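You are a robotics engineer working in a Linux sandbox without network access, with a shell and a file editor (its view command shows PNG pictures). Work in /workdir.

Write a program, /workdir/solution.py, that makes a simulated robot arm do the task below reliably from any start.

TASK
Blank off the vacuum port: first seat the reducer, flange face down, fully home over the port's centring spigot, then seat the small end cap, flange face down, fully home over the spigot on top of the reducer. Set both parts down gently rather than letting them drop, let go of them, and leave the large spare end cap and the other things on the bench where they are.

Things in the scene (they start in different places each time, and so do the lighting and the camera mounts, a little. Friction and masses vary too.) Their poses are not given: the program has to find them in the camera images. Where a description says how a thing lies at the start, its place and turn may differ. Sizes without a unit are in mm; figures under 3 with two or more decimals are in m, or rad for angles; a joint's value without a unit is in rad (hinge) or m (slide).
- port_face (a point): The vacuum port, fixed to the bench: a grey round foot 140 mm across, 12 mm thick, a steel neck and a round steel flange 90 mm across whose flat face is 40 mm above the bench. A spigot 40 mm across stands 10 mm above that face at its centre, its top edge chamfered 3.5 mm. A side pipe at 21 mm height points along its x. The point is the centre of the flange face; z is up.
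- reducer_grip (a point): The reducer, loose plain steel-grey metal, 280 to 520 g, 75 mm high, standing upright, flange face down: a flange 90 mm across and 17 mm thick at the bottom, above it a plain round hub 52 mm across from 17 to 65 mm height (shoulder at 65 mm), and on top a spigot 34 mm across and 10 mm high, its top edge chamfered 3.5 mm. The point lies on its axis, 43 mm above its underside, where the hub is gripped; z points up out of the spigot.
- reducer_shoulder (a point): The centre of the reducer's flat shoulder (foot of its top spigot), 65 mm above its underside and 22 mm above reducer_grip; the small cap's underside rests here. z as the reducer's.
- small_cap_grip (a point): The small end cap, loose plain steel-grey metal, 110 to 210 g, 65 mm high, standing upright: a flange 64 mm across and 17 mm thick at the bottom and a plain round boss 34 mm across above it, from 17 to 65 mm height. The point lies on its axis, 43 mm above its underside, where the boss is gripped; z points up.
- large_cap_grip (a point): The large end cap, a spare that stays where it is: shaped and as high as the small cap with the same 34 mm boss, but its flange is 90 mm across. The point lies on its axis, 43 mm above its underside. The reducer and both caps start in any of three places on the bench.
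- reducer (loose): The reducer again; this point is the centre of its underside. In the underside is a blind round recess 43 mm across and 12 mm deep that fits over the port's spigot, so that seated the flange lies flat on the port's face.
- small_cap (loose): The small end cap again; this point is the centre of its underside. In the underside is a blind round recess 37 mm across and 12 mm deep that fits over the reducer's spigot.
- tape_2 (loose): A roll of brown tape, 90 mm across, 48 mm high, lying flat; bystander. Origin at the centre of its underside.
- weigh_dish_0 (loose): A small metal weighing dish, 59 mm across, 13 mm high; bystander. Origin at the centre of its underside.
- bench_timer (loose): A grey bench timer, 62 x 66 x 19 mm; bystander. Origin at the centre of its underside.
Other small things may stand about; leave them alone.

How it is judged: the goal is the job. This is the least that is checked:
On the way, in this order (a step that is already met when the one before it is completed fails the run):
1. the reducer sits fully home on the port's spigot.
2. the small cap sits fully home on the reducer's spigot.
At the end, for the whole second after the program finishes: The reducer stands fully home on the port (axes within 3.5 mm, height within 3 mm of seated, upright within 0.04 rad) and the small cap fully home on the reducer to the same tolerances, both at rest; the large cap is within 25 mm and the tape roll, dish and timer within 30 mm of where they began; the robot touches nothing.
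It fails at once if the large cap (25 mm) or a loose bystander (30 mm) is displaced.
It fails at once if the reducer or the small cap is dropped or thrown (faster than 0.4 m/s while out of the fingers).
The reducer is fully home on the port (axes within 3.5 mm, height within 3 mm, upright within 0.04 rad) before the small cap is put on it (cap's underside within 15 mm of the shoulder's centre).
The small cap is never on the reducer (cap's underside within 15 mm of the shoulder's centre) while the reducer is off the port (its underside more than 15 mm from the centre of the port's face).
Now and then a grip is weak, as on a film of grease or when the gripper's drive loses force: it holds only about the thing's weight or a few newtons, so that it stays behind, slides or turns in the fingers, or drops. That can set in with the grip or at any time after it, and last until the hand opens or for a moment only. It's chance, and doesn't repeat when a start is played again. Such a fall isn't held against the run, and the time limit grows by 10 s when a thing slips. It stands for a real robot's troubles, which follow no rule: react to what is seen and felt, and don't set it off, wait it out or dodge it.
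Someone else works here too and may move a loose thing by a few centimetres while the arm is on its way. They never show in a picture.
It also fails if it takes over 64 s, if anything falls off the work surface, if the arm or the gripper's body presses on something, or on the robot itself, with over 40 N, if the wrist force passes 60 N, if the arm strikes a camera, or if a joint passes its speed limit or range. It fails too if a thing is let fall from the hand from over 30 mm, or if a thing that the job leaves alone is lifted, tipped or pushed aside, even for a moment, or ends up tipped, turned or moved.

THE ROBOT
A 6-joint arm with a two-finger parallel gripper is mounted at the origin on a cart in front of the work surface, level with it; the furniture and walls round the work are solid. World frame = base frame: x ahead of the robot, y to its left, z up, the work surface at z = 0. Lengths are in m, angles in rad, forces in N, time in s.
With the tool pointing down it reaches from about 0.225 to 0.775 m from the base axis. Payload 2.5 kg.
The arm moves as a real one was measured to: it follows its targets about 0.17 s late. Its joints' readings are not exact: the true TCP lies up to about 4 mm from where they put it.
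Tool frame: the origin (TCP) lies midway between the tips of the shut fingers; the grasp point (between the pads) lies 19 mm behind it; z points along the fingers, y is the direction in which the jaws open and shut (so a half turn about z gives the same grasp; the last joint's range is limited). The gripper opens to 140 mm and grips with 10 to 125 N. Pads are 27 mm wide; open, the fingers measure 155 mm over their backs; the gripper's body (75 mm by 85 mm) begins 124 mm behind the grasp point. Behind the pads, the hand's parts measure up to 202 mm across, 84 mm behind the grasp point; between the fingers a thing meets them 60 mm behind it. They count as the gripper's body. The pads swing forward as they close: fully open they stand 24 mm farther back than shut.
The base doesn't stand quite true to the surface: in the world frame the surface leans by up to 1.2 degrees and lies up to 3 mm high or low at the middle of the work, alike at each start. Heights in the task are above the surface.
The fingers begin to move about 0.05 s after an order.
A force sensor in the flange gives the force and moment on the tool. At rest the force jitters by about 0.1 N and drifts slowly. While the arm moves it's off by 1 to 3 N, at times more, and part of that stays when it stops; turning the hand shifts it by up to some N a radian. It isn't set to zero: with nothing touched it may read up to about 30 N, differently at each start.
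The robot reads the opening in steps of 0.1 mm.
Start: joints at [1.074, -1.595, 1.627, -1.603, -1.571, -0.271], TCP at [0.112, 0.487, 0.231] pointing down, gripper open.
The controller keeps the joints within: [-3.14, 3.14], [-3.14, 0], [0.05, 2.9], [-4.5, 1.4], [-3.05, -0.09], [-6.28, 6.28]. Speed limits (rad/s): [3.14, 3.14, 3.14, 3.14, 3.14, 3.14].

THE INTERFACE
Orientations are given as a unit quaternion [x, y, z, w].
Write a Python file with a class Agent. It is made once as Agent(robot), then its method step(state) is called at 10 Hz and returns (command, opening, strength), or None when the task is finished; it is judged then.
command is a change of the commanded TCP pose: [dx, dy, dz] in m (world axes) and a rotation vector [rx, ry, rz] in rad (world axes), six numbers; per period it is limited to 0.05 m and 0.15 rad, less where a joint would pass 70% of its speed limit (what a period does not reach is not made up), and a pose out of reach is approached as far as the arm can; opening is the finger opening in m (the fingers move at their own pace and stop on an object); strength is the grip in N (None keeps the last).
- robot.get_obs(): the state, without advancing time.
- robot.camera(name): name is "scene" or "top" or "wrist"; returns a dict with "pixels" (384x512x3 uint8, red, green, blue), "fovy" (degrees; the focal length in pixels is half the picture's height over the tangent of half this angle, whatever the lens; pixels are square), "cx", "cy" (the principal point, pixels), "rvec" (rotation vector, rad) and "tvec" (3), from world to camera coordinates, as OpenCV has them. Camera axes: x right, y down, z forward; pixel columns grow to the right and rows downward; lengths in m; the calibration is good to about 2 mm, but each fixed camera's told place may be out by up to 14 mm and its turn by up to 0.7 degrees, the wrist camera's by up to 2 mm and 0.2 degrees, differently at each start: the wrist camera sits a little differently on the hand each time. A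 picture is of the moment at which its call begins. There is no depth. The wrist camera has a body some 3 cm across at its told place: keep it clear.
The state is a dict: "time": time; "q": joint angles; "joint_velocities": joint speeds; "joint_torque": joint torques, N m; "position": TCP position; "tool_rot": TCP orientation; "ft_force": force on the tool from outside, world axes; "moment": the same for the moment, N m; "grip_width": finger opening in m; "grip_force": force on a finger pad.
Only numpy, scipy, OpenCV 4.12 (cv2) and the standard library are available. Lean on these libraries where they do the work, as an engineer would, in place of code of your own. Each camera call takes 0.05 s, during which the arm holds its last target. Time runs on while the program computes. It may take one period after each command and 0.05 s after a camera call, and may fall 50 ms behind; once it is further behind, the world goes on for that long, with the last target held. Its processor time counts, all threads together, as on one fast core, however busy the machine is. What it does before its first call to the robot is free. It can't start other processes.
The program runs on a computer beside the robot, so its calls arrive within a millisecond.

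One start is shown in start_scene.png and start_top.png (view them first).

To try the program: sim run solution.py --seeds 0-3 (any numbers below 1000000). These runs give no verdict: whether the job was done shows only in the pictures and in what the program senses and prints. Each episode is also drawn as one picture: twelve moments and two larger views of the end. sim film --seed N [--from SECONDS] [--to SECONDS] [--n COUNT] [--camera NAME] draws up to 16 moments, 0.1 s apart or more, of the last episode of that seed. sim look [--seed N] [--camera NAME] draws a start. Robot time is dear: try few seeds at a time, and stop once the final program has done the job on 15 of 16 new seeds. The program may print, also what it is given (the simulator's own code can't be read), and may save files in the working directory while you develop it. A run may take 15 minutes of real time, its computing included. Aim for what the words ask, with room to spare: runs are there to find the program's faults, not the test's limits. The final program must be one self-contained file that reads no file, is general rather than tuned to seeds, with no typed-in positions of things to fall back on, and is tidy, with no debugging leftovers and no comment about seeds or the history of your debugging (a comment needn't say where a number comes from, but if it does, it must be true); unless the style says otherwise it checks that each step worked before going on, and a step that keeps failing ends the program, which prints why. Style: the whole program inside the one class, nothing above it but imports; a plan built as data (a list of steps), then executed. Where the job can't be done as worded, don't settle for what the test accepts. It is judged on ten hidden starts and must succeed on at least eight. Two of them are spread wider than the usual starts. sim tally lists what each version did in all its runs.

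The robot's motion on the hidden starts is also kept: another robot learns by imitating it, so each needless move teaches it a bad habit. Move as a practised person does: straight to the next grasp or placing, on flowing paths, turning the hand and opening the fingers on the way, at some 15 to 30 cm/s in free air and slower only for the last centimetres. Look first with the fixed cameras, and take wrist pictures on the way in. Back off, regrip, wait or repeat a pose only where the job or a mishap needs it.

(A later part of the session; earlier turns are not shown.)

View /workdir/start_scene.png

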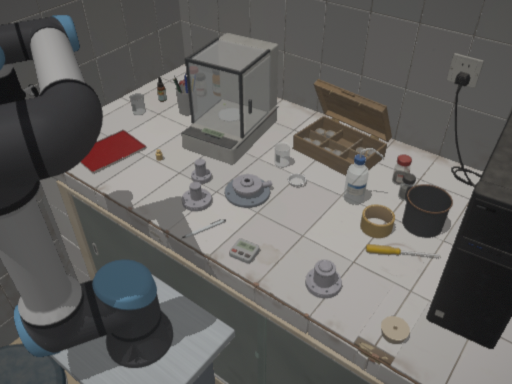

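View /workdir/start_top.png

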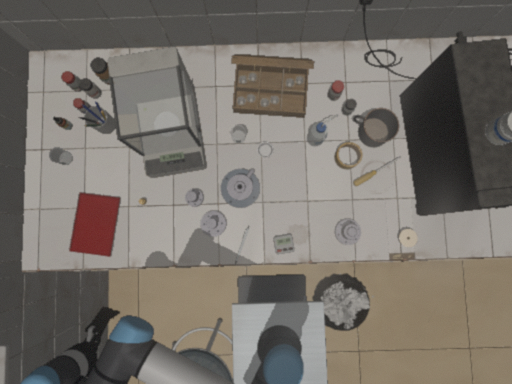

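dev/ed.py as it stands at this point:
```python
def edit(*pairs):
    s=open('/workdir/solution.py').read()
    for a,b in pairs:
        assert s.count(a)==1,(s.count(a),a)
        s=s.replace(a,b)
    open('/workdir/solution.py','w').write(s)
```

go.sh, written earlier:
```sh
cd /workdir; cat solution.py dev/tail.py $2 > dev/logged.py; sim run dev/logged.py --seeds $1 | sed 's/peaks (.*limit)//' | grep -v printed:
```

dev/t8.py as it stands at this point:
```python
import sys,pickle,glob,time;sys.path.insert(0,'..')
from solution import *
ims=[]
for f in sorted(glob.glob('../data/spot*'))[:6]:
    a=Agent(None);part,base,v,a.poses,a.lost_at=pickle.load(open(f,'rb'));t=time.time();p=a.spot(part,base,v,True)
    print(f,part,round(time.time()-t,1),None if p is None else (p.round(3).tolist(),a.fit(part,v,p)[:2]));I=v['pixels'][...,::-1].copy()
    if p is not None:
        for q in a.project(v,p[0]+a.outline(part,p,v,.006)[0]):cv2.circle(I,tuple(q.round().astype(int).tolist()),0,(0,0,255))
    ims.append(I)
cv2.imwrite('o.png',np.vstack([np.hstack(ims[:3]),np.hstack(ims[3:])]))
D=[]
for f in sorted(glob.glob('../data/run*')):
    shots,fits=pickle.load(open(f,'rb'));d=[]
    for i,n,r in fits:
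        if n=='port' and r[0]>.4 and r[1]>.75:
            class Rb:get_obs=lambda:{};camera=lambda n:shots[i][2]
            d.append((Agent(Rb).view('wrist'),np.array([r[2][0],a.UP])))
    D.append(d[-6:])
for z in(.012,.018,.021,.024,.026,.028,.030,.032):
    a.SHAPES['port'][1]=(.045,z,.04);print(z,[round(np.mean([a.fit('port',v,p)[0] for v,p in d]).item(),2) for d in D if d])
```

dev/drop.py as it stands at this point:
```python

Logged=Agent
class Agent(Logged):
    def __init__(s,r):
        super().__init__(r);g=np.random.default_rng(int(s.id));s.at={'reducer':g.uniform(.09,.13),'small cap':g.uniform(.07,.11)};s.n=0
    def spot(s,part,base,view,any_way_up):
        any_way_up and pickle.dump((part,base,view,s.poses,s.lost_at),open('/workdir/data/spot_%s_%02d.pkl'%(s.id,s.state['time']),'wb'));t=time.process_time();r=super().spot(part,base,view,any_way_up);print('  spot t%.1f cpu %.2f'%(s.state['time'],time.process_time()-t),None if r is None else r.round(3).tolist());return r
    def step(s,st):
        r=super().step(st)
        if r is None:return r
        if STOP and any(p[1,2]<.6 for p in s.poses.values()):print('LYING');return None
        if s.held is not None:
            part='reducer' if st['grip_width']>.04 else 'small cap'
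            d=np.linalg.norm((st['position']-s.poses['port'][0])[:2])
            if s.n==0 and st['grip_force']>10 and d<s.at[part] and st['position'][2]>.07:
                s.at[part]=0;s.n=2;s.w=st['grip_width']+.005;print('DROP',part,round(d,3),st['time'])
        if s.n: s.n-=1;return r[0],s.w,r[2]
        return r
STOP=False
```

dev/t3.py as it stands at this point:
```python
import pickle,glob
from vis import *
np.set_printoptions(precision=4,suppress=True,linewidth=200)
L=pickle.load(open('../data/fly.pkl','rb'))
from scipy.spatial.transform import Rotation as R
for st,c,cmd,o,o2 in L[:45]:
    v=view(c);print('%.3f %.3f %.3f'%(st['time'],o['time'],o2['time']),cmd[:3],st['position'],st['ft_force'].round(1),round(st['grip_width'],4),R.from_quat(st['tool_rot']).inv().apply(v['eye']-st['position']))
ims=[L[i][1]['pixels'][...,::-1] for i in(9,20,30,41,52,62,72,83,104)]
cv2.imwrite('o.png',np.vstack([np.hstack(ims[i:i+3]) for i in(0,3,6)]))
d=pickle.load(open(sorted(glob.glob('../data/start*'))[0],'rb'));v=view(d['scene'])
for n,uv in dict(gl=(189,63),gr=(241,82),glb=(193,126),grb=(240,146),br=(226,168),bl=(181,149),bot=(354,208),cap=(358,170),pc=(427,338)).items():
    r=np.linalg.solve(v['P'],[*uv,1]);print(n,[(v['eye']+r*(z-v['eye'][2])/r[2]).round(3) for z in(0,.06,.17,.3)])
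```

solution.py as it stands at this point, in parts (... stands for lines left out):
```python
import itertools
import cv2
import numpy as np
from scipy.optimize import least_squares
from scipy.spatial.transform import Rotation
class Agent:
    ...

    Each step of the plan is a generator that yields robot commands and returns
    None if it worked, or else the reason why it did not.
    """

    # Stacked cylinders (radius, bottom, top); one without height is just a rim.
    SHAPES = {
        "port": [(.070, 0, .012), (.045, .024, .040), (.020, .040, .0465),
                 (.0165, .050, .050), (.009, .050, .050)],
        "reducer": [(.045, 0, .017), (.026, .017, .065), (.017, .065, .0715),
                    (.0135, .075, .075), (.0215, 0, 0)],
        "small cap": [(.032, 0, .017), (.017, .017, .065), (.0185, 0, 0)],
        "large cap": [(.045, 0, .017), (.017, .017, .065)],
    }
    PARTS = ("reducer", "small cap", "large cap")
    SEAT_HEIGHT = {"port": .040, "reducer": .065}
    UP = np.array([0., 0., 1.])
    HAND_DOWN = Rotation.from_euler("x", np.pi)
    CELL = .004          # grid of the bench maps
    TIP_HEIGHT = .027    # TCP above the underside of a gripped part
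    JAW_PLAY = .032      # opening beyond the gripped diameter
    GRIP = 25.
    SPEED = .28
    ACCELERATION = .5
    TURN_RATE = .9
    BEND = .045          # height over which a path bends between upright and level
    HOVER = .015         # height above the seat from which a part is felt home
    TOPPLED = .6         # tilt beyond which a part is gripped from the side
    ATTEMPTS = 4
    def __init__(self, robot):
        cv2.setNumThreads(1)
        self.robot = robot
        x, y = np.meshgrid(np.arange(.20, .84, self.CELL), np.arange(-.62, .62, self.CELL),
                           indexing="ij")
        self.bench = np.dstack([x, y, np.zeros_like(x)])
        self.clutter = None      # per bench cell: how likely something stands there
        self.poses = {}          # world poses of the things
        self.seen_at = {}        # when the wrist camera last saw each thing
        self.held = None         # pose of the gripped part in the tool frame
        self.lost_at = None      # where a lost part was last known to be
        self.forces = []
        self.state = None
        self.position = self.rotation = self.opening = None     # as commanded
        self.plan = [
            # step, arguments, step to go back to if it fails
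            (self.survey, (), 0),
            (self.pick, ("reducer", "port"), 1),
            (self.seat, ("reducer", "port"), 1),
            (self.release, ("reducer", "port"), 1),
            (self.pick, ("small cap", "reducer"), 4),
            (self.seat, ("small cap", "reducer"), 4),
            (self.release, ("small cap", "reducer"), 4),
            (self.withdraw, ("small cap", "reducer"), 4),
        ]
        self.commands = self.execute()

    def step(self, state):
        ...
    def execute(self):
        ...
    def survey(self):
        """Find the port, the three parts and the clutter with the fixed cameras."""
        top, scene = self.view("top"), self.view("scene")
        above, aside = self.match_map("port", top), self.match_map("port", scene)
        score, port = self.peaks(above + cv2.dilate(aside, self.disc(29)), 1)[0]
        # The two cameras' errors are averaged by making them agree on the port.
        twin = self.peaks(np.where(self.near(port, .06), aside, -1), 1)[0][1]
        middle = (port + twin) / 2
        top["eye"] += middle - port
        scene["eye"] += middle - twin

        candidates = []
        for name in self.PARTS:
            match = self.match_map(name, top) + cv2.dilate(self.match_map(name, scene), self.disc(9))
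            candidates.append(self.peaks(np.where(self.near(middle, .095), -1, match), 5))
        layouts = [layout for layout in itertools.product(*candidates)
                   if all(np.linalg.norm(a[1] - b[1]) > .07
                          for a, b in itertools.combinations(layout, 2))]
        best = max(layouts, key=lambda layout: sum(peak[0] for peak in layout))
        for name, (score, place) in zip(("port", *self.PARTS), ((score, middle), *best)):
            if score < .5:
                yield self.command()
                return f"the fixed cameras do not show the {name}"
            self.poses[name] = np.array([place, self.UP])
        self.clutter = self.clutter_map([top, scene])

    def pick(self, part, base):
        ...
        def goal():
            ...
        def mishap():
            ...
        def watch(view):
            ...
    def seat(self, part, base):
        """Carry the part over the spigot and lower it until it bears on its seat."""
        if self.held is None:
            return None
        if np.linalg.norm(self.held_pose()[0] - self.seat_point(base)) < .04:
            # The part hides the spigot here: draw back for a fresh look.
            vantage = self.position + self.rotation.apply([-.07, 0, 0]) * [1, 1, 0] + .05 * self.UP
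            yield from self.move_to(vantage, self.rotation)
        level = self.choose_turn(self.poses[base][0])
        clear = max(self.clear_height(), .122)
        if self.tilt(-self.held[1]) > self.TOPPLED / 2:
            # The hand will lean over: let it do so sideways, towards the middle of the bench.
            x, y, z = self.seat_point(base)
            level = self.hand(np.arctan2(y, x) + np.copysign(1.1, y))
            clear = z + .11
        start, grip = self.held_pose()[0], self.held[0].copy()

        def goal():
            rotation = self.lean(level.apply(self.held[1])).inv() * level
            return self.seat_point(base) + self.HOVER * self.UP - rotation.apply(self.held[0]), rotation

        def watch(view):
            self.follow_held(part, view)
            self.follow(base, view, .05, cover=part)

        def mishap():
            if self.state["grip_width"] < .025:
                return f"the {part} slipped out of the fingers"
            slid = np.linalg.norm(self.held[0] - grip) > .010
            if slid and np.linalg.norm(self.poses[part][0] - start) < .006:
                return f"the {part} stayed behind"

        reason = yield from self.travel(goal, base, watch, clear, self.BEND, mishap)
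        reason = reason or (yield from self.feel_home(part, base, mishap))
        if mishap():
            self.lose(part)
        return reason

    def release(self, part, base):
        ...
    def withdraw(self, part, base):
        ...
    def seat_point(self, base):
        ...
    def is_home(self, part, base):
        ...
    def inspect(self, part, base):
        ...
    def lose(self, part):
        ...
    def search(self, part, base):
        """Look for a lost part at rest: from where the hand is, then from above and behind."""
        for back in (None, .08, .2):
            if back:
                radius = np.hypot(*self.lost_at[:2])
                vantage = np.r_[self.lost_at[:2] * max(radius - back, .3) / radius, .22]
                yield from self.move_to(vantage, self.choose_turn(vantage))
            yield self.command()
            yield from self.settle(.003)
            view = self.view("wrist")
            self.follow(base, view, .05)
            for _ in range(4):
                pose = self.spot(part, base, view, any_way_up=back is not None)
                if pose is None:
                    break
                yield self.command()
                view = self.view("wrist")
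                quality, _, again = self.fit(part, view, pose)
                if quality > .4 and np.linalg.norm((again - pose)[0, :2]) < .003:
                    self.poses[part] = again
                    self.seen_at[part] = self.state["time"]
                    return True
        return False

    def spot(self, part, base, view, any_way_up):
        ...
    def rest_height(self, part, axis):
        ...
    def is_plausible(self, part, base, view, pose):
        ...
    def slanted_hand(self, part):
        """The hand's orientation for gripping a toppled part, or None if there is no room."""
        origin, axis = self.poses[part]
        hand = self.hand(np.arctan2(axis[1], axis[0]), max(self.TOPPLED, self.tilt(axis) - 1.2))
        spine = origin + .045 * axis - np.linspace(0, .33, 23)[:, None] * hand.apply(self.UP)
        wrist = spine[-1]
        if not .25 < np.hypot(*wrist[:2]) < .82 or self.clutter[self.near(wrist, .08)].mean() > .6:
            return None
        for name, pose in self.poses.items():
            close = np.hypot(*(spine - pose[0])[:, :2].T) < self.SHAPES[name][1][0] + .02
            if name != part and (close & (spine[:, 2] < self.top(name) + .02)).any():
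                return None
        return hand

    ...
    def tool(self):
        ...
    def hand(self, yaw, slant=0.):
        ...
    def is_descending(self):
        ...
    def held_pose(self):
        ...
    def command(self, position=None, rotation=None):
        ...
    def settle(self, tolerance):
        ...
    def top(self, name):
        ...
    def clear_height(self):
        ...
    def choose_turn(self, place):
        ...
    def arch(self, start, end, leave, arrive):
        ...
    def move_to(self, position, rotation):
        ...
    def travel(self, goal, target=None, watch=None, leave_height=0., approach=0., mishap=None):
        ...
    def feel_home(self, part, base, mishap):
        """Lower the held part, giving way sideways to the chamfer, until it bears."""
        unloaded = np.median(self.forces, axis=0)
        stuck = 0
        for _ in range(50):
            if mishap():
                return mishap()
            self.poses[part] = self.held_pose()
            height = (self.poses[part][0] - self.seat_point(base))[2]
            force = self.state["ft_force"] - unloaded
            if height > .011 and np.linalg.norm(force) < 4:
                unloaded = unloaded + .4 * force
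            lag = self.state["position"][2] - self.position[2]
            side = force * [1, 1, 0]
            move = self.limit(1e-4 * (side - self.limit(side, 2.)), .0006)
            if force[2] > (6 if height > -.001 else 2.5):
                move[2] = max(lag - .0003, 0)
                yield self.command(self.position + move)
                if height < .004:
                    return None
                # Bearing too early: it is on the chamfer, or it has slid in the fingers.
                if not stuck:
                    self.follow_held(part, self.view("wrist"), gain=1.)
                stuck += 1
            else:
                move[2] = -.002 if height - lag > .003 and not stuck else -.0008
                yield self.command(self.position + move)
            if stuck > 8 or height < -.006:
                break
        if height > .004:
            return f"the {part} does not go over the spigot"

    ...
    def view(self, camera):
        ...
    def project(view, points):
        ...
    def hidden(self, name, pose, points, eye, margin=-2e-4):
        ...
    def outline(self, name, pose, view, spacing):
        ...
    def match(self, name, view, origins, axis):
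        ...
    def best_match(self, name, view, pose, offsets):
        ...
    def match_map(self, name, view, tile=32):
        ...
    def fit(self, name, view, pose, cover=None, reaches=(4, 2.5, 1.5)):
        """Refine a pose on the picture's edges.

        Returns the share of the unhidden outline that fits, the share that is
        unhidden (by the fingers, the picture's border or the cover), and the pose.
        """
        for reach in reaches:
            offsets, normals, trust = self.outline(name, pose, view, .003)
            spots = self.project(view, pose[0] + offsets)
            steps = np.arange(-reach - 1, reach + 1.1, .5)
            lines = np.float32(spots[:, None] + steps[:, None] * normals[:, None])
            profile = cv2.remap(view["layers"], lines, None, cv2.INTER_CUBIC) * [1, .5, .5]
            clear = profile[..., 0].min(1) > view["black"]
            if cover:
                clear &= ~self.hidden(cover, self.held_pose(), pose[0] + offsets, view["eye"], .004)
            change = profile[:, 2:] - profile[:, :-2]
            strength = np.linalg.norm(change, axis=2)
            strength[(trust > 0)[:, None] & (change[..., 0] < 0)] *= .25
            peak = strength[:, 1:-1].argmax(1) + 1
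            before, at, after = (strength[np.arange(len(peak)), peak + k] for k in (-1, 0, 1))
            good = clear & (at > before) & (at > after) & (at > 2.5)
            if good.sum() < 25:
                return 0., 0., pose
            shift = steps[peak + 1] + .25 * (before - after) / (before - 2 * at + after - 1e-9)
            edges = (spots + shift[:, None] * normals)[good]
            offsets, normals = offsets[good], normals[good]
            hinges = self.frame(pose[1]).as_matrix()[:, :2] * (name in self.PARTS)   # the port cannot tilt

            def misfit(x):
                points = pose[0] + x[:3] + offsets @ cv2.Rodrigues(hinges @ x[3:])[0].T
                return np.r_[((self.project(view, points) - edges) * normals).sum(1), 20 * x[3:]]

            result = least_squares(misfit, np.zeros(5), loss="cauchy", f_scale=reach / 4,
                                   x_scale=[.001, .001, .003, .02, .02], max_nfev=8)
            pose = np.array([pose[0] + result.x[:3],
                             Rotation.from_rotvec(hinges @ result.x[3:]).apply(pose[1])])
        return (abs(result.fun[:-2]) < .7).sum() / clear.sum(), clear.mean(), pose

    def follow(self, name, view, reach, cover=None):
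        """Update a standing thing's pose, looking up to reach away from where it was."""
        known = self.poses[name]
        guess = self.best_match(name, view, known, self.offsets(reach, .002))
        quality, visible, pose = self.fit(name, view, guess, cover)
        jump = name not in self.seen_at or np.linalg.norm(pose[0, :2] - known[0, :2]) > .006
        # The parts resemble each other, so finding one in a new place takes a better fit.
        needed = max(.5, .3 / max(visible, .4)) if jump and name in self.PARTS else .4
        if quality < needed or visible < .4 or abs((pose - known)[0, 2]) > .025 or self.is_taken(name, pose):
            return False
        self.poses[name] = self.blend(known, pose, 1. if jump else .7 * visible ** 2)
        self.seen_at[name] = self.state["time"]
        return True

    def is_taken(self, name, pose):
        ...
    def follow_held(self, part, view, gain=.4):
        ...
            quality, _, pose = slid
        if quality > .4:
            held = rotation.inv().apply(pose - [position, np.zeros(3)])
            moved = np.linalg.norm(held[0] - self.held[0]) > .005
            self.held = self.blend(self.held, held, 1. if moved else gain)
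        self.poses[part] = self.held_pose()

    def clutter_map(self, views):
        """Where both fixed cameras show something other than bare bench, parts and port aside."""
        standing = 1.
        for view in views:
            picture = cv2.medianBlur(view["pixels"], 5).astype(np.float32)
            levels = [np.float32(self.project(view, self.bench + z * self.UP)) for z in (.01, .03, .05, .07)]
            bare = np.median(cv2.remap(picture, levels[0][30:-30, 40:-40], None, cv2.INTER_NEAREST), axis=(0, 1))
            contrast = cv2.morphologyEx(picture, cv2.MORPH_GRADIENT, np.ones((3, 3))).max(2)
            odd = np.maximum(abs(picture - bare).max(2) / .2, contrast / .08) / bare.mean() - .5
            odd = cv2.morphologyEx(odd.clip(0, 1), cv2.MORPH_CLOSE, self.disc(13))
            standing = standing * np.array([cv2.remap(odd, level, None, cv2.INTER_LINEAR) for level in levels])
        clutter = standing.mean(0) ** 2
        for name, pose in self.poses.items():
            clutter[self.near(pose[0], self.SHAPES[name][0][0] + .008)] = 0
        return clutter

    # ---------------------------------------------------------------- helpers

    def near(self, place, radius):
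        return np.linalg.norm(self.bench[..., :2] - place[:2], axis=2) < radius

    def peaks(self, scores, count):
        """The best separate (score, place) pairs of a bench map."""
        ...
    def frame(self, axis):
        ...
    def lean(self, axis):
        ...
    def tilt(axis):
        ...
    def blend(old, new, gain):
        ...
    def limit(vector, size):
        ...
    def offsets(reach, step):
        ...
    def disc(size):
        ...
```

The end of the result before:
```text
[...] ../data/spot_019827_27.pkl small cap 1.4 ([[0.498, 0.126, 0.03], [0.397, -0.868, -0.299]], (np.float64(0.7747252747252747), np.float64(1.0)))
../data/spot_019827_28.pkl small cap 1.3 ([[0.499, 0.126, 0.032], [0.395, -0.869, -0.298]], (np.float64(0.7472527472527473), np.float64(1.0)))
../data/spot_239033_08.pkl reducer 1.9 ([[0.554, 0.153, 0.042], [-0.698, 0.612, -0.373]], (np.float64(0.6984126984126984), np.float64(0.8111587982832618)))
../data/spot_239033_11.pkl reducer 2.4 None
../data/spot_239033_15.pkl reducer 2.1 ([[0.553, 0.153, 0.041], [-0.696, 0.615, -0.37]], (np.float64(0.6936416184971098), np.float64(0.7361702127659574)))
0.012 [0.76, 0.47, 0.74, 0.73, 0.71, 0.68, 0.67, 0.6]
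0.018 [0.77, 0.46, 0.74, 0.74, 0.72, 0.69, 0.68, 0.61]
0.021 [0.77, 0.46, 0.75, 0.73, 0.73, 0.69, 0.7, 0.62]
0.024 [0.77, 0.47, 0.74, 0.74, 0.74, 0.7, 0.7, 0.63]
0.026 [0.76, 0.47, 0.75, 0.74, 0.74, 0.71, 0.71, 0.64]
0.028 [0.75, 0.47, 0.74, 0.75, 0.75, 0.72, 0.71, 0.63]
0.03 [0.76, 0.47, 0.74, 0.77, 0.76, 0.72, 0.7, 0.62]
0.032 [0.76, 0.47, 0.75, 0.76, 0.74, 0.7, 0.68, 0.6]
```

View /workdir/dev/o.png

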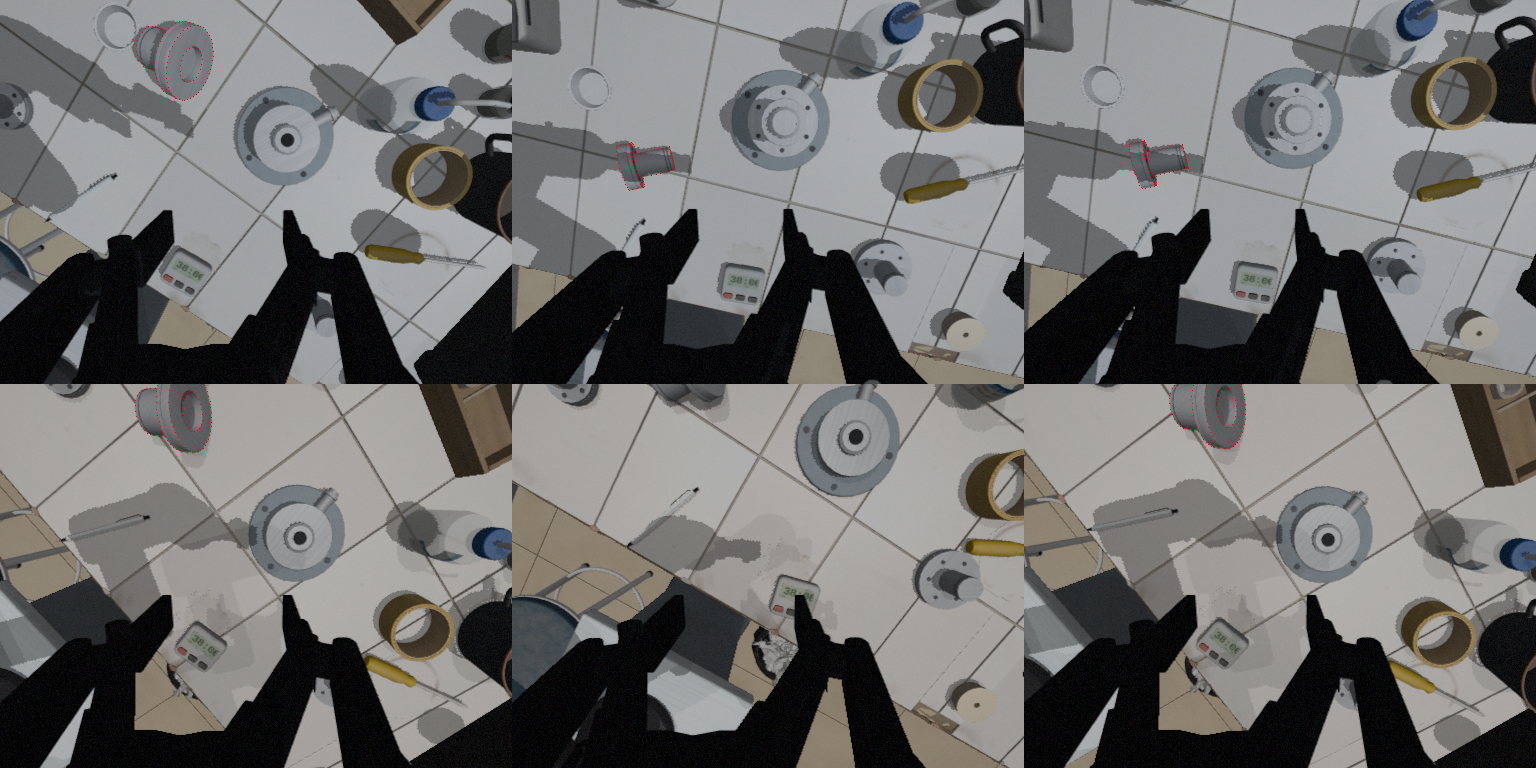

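```bash
cd /workdir/dev; python3 - <<'E'
from ed import edit
edit(("(.045, .024, .040)","(.045, .028, .040)"),
("/ radius, .22]\n                yield from self.move_to(vantage, self.choose_turn(vantage))","/ radius, .25]\n                yield from self.move_to(vantage, self.hand(0.))"))
E
cat > t9.py <<'E'
import sys,pickle,glob,time,numpy as np
src=open('../solution.py').read()
old="            peak = strength[:, 1:-1].argmax(1) + 1\n"
def var(k,w):return src.replace(old,f"""            inner = strength[:, 1:-1]
            crests = (inner > strength[:, :-2]) & (inner > strength[:, 2:])
            peak = (crests * inner / (inner + {k}) / (1 + {w}*(steps[2:-2] / reach) ** 2)).argmax(1) + 1
""")
R=[pickle.load(open(f,'rb')) for f in sorted(glob.glob('../data/run*'))]
for tag,s in [('old',src),('10,1',var(10,1)),('30,1',var(30,1)),('10,.4',var(10,.4))]:
    g={};exec(s,g);A=g['Agent'];out={}
    for shots,fits in R:
        for name in('port','reducer','small cap'):
            F=[(i,r) for i,n,r in fits if n==name and r[0]>.4 and r[1]>(.42 if name=='port' else .93) and abs(r[2][0,2])<.016 and r[2][1,2]>.99 and shots[i][0]<14][:9]
            if len(F)<4:continue
            P=[];Q=[]
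            for i,r in F:
                class Rb:get_obs=lambda:{};camera=lambda n:shots[i][2]
                a=A(Rb);v=a.view('wrist');q,_,p=a.fit(name,v,a.best_match(name,v,np.array([r[2][0]*[1,1,0],a.UP]),a.offsets(.02,.002)))
                if r[1]>.65:P.append(p[0,2]);Q.append(q)
            out.setdefault(name,[]).append('%.2f/%.1f'%(np.mean(Q),np.std(P)*1e3))
    print(tag);[print('  ',k,*v) for k,v in out.items()]
E
python3 t9.py
```

```text
old
   port 0.76/0.6 0.48/0.5 0.71/1.1 0.76/0.4 0.73/1.1 0.69/0.3 0.71/0.6 0.63/1.1
   reducer 0.82/0.8 0.62/1.2 0.77/1.2 0.75/2.3 0.76/1.0 0.73/0.5 0.77/0.4 0.83/0.4
   small cap 0.69/0.8 0.85/0.7 0.86/0.4 0.85/1.1 0.84/1.1 0.82/0.9 0.87/0.7
10,1
   port 0.80/1.0 0.55/0.6 0.74/1.0 0.79/0.3 0.76/1.1 0.76/0.3 0.73/0.5 0.66/0.7
   reducer 0.85/0.7 0.67/1.3 0.80/1.1 0.80/3.1 0.80/1.2 0.80/0.8 0.82/0.3 0.86/0.4
   small cap 0.75/1.0 0.87/0.6 0.90/0.2 0.87/1.0 0.89/1.0 0.85/0.8 0.88/0.7
30,1
   port 0.80/0.5 0.55/0.6 0.74/0.9 0.78/0.3 0.77/1.0 0.75/0.3 0.73/0.5 0.65/0.4
   reducer 0.85/0.7 0.67/1.4 0.80/1.2 0.80/3.0 0.80/1.2 0.79/0.8 0.82/0.3 0.86/0.4
   small cap 0.73/1.0 0.86/0.7 0.90/0.3 0.87/1.0 0.89/1.1 0.85/0.8 0.89/0.7
10,.4
   port 0.80/0.5 0.53/0.5 0.73/0.9 0.78/0.3 0.76/1.0 0.75/0.3 0.72/0.5 0.65/0.5
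   reducer 0.85/0.7 0.66/1.3 0.80/1.1 0.79/2.8 0.80/1.1 0.79/0.7 0.82/0.4 0.85/0.4
   small cap 0.74/1.1 0.87/0.6 0.90/0.3 0.87/1.0 0.89/1.1 0.85/0.8 0.88/0.7
```

```bash
cd /workdir/dev; python3 - <<'E'
from ed import edit
s=open('../solution.py').read()
sec=lambda a,b:s[s.index(a):s.index(b)]
edit((sec("        needed = max(","        self.poses[name] = self.blend"),'''        needed = .5 if jump and name in self.PARTS else .35
        if quality < needed or visible < (.55 if name in self.PARTS else .4):
            return False
        if abs((pose - known)[0, 2]) > .025 or self.is_taken(name, pose):
            return False
'''),
("        reason = reason or (yield","""        if base in self.PARTS and np.linalg.norm(self.poses[base][0] - self.seat_point("port")) > .009:
            reason = reason or f"the {base} is no longer home on the port"
        reason = reason or (yield"""))
E
cat > bias.py <<'E'

Logged=Agent
class Agent(Logged):
    done=()
    def feel_home(s,part,base,m):
        if part not in s.done:
            s.done+=(part,);a=np.random.default_rng().uniform(0,6.3);b=.004 if part=='reducer' else .0065
            print('BIAS',b,round(a,1));yield s.command(s.position+[b*np.cos(a),b*np.sin(a),0])
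        return (yield from super().feel_home(part,base,m))
E
sh go.sh 35,36 dev/bias.py; sed -i "s/g.uniform(.09,.13)/g.uniform(.16,.26)/; s/g.uniform(.07,.11)/g.uniform(.16,.26)/" drop.py; sh go.sh 34,37,38 dev/drop.py
```

```text
seed 35: ran (23.47 s, 0.68 s of it while the program computed)
  : {'wrist_N': 15.21, 'joint_speed': 0.27}; upsets: ['reducer was moved 22 mm at 1.7 s']
    id 823278
    BIAS 0.004 4.0
      feel 2.0s [-0.5  0.5  8.2]
    'seat' failed: the reducer does not go over the spigot. Trying again.
      feel 1.1s [ 0.5 -0.2  1.2]
    t11.3 reducer gap [ 0.6 -0.1  1.3] [-0.015  0.001] q0.80
    BIAS 0.0065 2.7
      feel 1.1s [-4.7  2.4  0.2]
    t17.7 small cap gap [-4.7  2.5  0. ] [-0.013  0.001] q0.77
    'release' failed: the small cap is not fully home on the reducer. Trying again.
      feel 1.0s [ 0.5 -0.2  2.1]
    t21.3 small cap gap [ 0.4 -0.1  1.7] [-0.013  0.004] q0.80
    t22.1 small cap gap [0.5 0.1 1. ] [-0.014  0.004] q0.79
    The reducer and the small cap are seated.
seed 36: ran (24.42 s, 0.72 s of it while the program computed)
  : {'wrist_N': 19.46, 'joint_speed': 0.35}
    id 807581
    'seat' failed: the reducer stayed behind. Trying again.
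    BIAS 0.004 1.3
      feel 2.7s [-0.7 -0.4  0.6]
    t12.5 reducer gap [-0.4 -0.3  0.8] [-0.017  0.006] q0.82
    BIAS 0.0065 5.1
      feel 1.6s [ 2.5 -5.7  9.7]
    'seat' failed: the small cap does not go over the spigot. Trying again.
      feel 1.1s [ 0.5 -0.2  1.3]
    t22.2 small cap gap [ 0.3 -0.2  1.4] [-0.017 -0.002] q0.76
    t23.1 small cap gap [0.6 0.1 0.9] [-0.018 -0.002] q0.82
    The reducer and the small cap are seated.
seed 35 drawn, picture: /workdir/pics/film_43_35.png
seed 36 drawn, picture: /workdir/pics/film_43_36.png
2 run
seed 34: ran (23.82 s, 0.77 s of it while the program computed)
  : {'wrist_N': 14.83, 'joint_speed': 0.42}
    id 077930
    DROP reducer 0.224 4.9083
    'seat' failed: the reducer slipped out of the fingers. Trying again.
      spot t5.8 cpu 0.08 [[0.518, 0.096, -0.006], [-0.014, 0.009, 1.0]]
      feel 1.0s [ 0.7 -0.1  1.2]
    t10.6 reducer gap [ 0.7 -0.1  1.4] [-0.018  0.007] q0.81
    DROP small cap 0.182 15.0667
    'seat' failed: the small cap slipped out of the fingers. Trying again.
      spot t15.9 cpu 0.06 [[0.535, 0.069, -0.006], [-0.011, 0.001, 1.0]]
      feel 1.2s [ 0.6 -0.2  0.8]
    t21.6 small cap gap [ 0.5 -0.2  1.1] [-0.016  0.008] q0.76
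    t22.5 small cap gap [0.7 0.  0. ] [-0.018  0.006] q0.80
    The reducer and the small cap are seated.
seed 37: ran (25.47 s, 0.72 s of it while the program computed)
  : {'wrist_N': 15.88, 'joint_speed': 0.37}
    id 314649
    DROP reducer 0.201 6.3583
    'seat' failed: the reducer slipped out of the fingers. Trying again.
      spot t7.2 cpu 0.07 [[0.427, -0.269, -0.007], [-0.017, 0.005, 1.0]]
      feel 1.1s [ 0.2 -0.4  1.2]
    t12.3 reducer gap [-0.  -0.6  1.2] [-0.023  0.004] q0.88
    DROP small cap 0.223 17.4167
    'seat' failed: the small cap slipped out of the fingers. Trying again.
      spot t18.3 cpu 0.06 [[0.466, 0.033, -0.01], [-0.014, 0.007, 1.0]]
      feel 1.0s [ 0.4 -0.2  0.8]
    t23.3 small cap gap [ 0.3 -0.1  0.9] [-0.018  0.007] q0.80
    t24.1 small cap gap [0.7 0.  0.1] [-0.021  0.006] q0.77
    The reducer and the small cap are seated.
seed 38: stopped at 20.24 s: the arm or the gripper's body pressed on something with over 40 N (arm wrist2 on pc_tower_c1) (20.24 s, 2.29 s of it while the program computed)
  : {'wrist_N': 11.18, 'joint_speed': 0.47}; upsets: ['reducer was moved 34 mm at 2.3 s']
    id 243571
    DROP reducer 0.224 5.0
    'seat' failed: the reducer slipped out of the fingers. Trying again.
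      spot t5.8 cpu 0.08 [[0.569, 0.039, -0.004], [-0.014, 0.005, 1.0]]
      feel 1.0s [ 0.6 -0.3  2.1]
    t10.7 reducer gap [ 0.3 -0.4  2. ] [-0.017 -0.001] q0.84
    DROP small cap 0.188 14.3083
    'seat' failed: the small cap slipped out of the fingers. Trying again.
      spot t15.2 cpu 0.26 None
      spot t16.8 cpu 1.14 [[0.459, -0.262, 0.025], [-0.273, -0.917, -0.29]]
seed 34 drawn, picture: /workdir/pics/film_46_34.png
seed 37 drawn, picture: /workdir/pics/film_46_37.png
seed 38 drawn, picture: /workdir/pics/film_46_38.png
3 run
```

```bash
cd /workdir/dev; python3 - <<'E'
from ed import edit
s=open('../solution.py').read()
sec=lambda a,b:s[s.index(a):s.index(b)]
edit((sec("    def clutter_map","    # ---------------------------------------------------------------- helpers"),'''    def clutter_maps(self, views):
        """Where something other than the parts and the port stands, and where something tall does.

        A point may be occupied if neither fixed camera sees bare bench through it.
        """
        occupied = 1.
        for view in views:
            picture = cv2.medianBlur(view["pixels"], 5).astype(np.float32)
            levels = [np.float32(self.project(view, self.bench + z * self.UP))
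                      for z in (.01, .03, .05, .07, .11, .15, .19, .23)]
            bench = cv2.remap(picture, levels[0][30:-30, 40:-40], None, cv2.INTER_NEAREST)
            bare = np.median(bench, axis=(0, 1))
            contrast = cv2.morphologyEx(picture, cv2.MORPH_GRADIENT, np.ones((3, 3))).max(2)
            odd = np.maximum(abs(picture - bare).max(2) / .2, contrast / .08) / bare.mean() - .5
            odd = cv2.morphologyEx(odd.clip(0, 1), cv2.MORPH_CLOSE, self.disc(13))
            occupied = occupied * np.array([cv2.remap(odd, level, None, cv2.INTER_LINEAR) for level in levels])
        for name, pose in self.poses.items():
            occupied[:, self.near(pose[0], self.SHAPES[name][0][0] + .012)] = 0
        return occupied[:4].mean(0) ** 2, occupied.mean(0) > .9

'''),
("self.clutter = self.clutter_map(","self.clutter, self.tall = self.clutter_maps("),
("        self.poses = {} ","        self.tall = None         # per bench cell: whether something tall may stand there\n        self.poses = {} "),
("self.clutter[self.near(wrist, .08)].mean() > .6","self.tall[self.near(wrist, .10)].sum() * self.CELL ** 2 > .003"),
("stuck > 8","stuck > 14"),("1e-4 * (side","1.5e-4 * (side"),
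("        self.forces = []\n","        self.forces = []         # the last few force readings\n"),
)
E
cat > t10.py <<'E'
import sys,pickle,glob,time;sys.path.insert(0,'..')
from solution import *
for f in sorted(glob.glob('../data/start*')):
    d=pickle.load(open(f,'rb'))
    class Rb:
        get_obs=lambda:d['state'];camera=lambda n:d[n]
    a=Agent(Rb);P=[];pk=a.peaks;a.peaks=lambda s,c:(P.append(pk(s,c)),P[-1])[1];a.step(d['state'])
    print([int(a.tall[a.near(np.array(w),.1)].sum()*.16) for w in[(.4,-.49),(.55,-.44),(.68,.3),(.56,.33),(.6,-.09),(.3,0),(.4,.3)]],[round(float(p[0][0]),2) for p in P])
E
python3 t10.py; cat ../solution.py | sed -n 55,200p; awk 'length>112' ../solution.py
```

```text
[55, 132, 81, 39, 4, 0, 0] [1.34, 0.6, 1.23, 1.32, 1.27]
[50, 107, 128, 56, 0, 0, 0] [1.25, 0.63, 1.06, 1.27, 1.06]
[40, 65, 152, 70, 0, 0, 0] [1.3, 0.64, 1.31, 1.33, 1.27]
[43, 73, 90, 46, 0, 0, 0] [1.3, 0.61, 1.22, 1.18, 1.21]
[42, 86, 221, 89, 1, 0, 0] [1.25, 0.63, 1.26, 1.13, 1.36]
[57, 92, 202, 88, 6, 30, 0] [1.41, 0.64, 1.38, 1.41, 1.35]
[36, 75, 143, 61, 9, 0, 0] [1.47, 0.66, 1.32, 1.22, 1.12]
[47, 93, 220, 80, 2, 0, 0] [1.21, 0.57, 1.32, 1.29, 1.25]
[40, 87, 41, 14, 0, 0, 0] [1.24, 0.62, 1.28, 1.36, 1.3]
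[43, 103, 194, 56, 6, 0, 0] [1.35, 0.67, 1.24, 1.35, 1.29]
[34, 69, 216, 56, 0, 0, 0] [1.22, 0.63, 1.09, 1.37, 1.11]
[59, 146, 128, 88, 22, 0, 0] [1.13, 0.55, 1.12, 1.03, 1.08]
[49, 105, 46, 31, 0, 0, 4] [1.36, 0.62, 1.27, 1.38, 1.39]
[46, 96, 207, 67, 0, 0, 0] [1.37, 0.68, 1.33, 1.41, 1.37]
[42, 88, 112, 49, 3, 0, 0] [1.27, 0.62, 1.3, 1.28, 1.33]
[47, 108, 230, 73, 0, 0, 0] [1.26, 0.61, 1.12, 1.06, 1.16]
[55, 107, 85, 37, 8, 0, 0] [1.27, 0.64, 1.36, 1.15, 1.3]
[56, 113, 89, 51, 3, 0, 0] [1.35, 0.59, 1.18, 1.28, 1.22]
[40, 87, 94, 39, 0, 0, 0] [1.19, 0.58, 1.3, 1.09, 1.14]
[50, 110, 213, 81, 3, 0, 0] [1.24, 0.61, 1.22, 1.42, 1.33]
[31, 49, 28, 13, 0, 0, 0] [1.09, 0.52, 0.92, 1.18, 1.02]
[33, 141, 187, 41, 0, 0, 0] [1.31, 0.68, 1.3, 1.32, 1.32]
[60, 77, 207, 93, 4, 0, 0] [1.43, 0.63, 1.2, 1.16, 1.46]
[46, 130, 81, 42, 4, 4, 16] [1.18, 0.6, 1.23, 1.11, 1.34]
[62, 110, 198, 100, 12, 0, 0] [1.39, 0.62, 1.18, 1.15, 1.07]
[71, 106, 117, 68, 8, 0, 0] [1.25, 0.64, 1.33, 1.28, 1.33]
[51, 155, 75, 49, 2, 45, 3] [1.17, 0.59, 1.12, 1.27, 1.16]
[40, 154, 189, 75, 0, 0, 0] [1.31, 0.6, 1.28, 1.42, 1.31]
        self.seen_at = {}        # when the wrist camera last saw each thing
        self.held = None         # pose of the gripped part in the tool frame
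        self.lost_at = None      # where a lost part was last known to be
        self.forces = []         # the last few force readings
        self.state = None
        self.position = self.rotation = self.opening = None     # as commanded
        self.plan = [
            # step, arguments, step to go back to if it fails
            (self.survey, (), 0),
            (self.pick, ("reducer", "port"), 1),
            (self.seat, ("reducer", "port"), 1),
            (self.release, ("reducer", "port"), 1),
            (self.pick, ("small cap", "reducer"), 4),
            (self.seat, ("small cap", "reducer"), 4),
            (self.release, ("small cap", "reducer"), 4),
            (self.withdraw, ("small cap", "reducer"), 4),
        ]
        self.commands = self.execute()

    def step(self, state):
        self.state = state
        self.forces = self.forces[-4:] + [state["ft_force"]]
        if self.position is None:
            self.position, self.rotation = self.tool()
            self.opening = state["grip_width"]
        return next(self.commands, None)

    def execute(self):
        failures = [0] * len(self.plan)
        index = 0
        while index < len(self.plan):
            action, arguments, fallback = self.plan[index]
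            reason = yield from action(*arguments)
            if reason is None:
                index += 1
                continue
            failures[index] += 1
            if failures[index] == self.ATTEMPTS:
                print(f"Stopping: '{action.__name__}' keeps failing: {reason}.")
                return
            print(f"'{action.__name__}' failed: {reason}. Trying again.")
            index = fallback
        print("The reducer and the small cap are seated.")

    # ------------------------------------------------------------------ steps

    def survey(self):
        """Find the port, the three parts and the clutter with the fixed cameras."""
        top, scene = self.view("top"), self.view("scene")
        above, aside = self.match_map("port", top), self.match_map("port", scene)
        score, port = self.peaks(above + cv2.dilate(aside, self.disc(29)), 1)[0]
        # The two cameras' errors are averaged by making them agree on the port.
        twin = self.peaks(np.where(self.near(port, .06), aside, -1), 1)[0][1]
        middle = (port + twin) / 2
        top["eye"] += middle - port
        scene["eye"] += middle - twin

        candidates = []
        for name in self.PARTS:
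            match = self.match_map(name, top) + cv2.dilate(self.match_map(name, scene), self.disc(9))
            candidates.append(self.peaks(np.where(self.near(middle, .095), -1, match), 5))
        layouts = [layout for layout in itertools.product(*candidates)
                   if all(np.linalg.norm(a[1] - b[1]) > .07
                          for a, b in itertools.combinations(layout, 2))]
        best = max(layouts, key=lambda layout: sum(peak[0] for peak in layout))
        for name, (score, place) in zip(("port", *self.PARTS), ((score, middle), *best)):
            if score < .5:
                yield self.command()
                return f"the fixed cameras do not show the {name}"
            self.poses[name] = np.array([place, self.UP])
        self.clutter, self.tall = self.clutter_maps([top, scene])

    def pick(self, part, base):
        """Go to the part, following it with the wrist camera, and grip it."""
        if self.held is not None:
            return None
        if part not in self.poses:
            if not (yield from self.search(part, base)):
                return f"the {part} cannot be found"
        if self.is_home(part, base):
            return None
        diameter = 2 * self.SHAPES[part][1][0]
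        clear = self.clear_height()
        toppled = self.tilt(self.poses[part][1]) > self.TOPPLED
        hand = self.slanted_hand(part) if toppled else self.choose_turn(self.poses[part][0])
        if hand is None:
            return f"the {part} has toppled where the hand has no room to stand it up"

        def goal():
            origin, axis = self.poses[part]
            if toppled:
                return origin + .045 * axis + hand.apply([0, 0, .012]), hand
            return origin + self.TIP_HEIGHT * axis, self.lean(axis) * hand

        def mishap():
            if np.linalg.norm(self.forces[-1] - self.forces[0]) > 20 and self.is_descending():
                return "the hand bumped into something"

        def watch(view):
            self.follow(part, view, .07)
            if self.position[2] > clear - self.BEND:
                self.opening = diameter + self.JAW_PLAY

        reason = yield from self.travel(goal, part, watch, clear, .15 if toppled else .105, mishap)
        if reason:
            self.lose(part)
            return reason
        yield from self.settle(.003)
        self.opening = 0.
        for _ in range(10):
            width = self.state["grip_width"]
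            yield self.command()
            if self.state["grip_force"] > 1 and abs(self.state["grip_width"] - width) < .004:
                break
        if abs(self.state["grip_width"] - diameter) > .005:
            self.lose(part)
            return f"the fingers did not close on the {part}"
        position, rotation = self.tool()
        self.held = rotation.inv().apply(self.poses[part] - [position, np.zeros(3)])
        self.follow_held(part, self.view("wrist"), gain=1.)

    def seat(self, part, base):
        """Carry the part over the spigot and lower it until it bears on its seat."""
        if self.held is None:
            return None
        if np.linalg.norm(self.held_pose()[0] - self.seat_point(base)) < .04:
            # The part hides the spigot here: draw back for a fresh look.
            vantage = self.position + self.rotation.apply([-.07, 0, 0]) * [1, 1, 0] + .05 * self.UP
            yield from self.move_to(vantage, self.rotation)
        level = self.choose_turn(self.poses[base][0])
        clear = max(self.clear_height(), .122)
        if self.tilt(-self.held[1]) > self.TOPPLED / 2:
            # The hand will lean over: let it do so sideways, towards the middle of the bench.
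            x, y, z = self.seat_point(base)
            level = self.hand(np.arctan2(y, x) + np.copysign(1.1, y))
            clear = z + .11
        start, grip = self.held_pose()[0], self.held[0].copy()

        def goal():
            rotation = self.lean(level.apply(self.held[1])).inv() * level
            return self.seat_point(base) + self.HOVER * self.UP - rotation.apply(self.held[0]), rotation

        def watch(view):
            self.follow_held(part, view)
            self.follow(base, view, .05, cover=part)

        if not .25 < np.hypot(*wrist[:2]) < .82 or self.tall[self.near(wrist, .10)].sum() * self.CELL ** 2 > .003:
```

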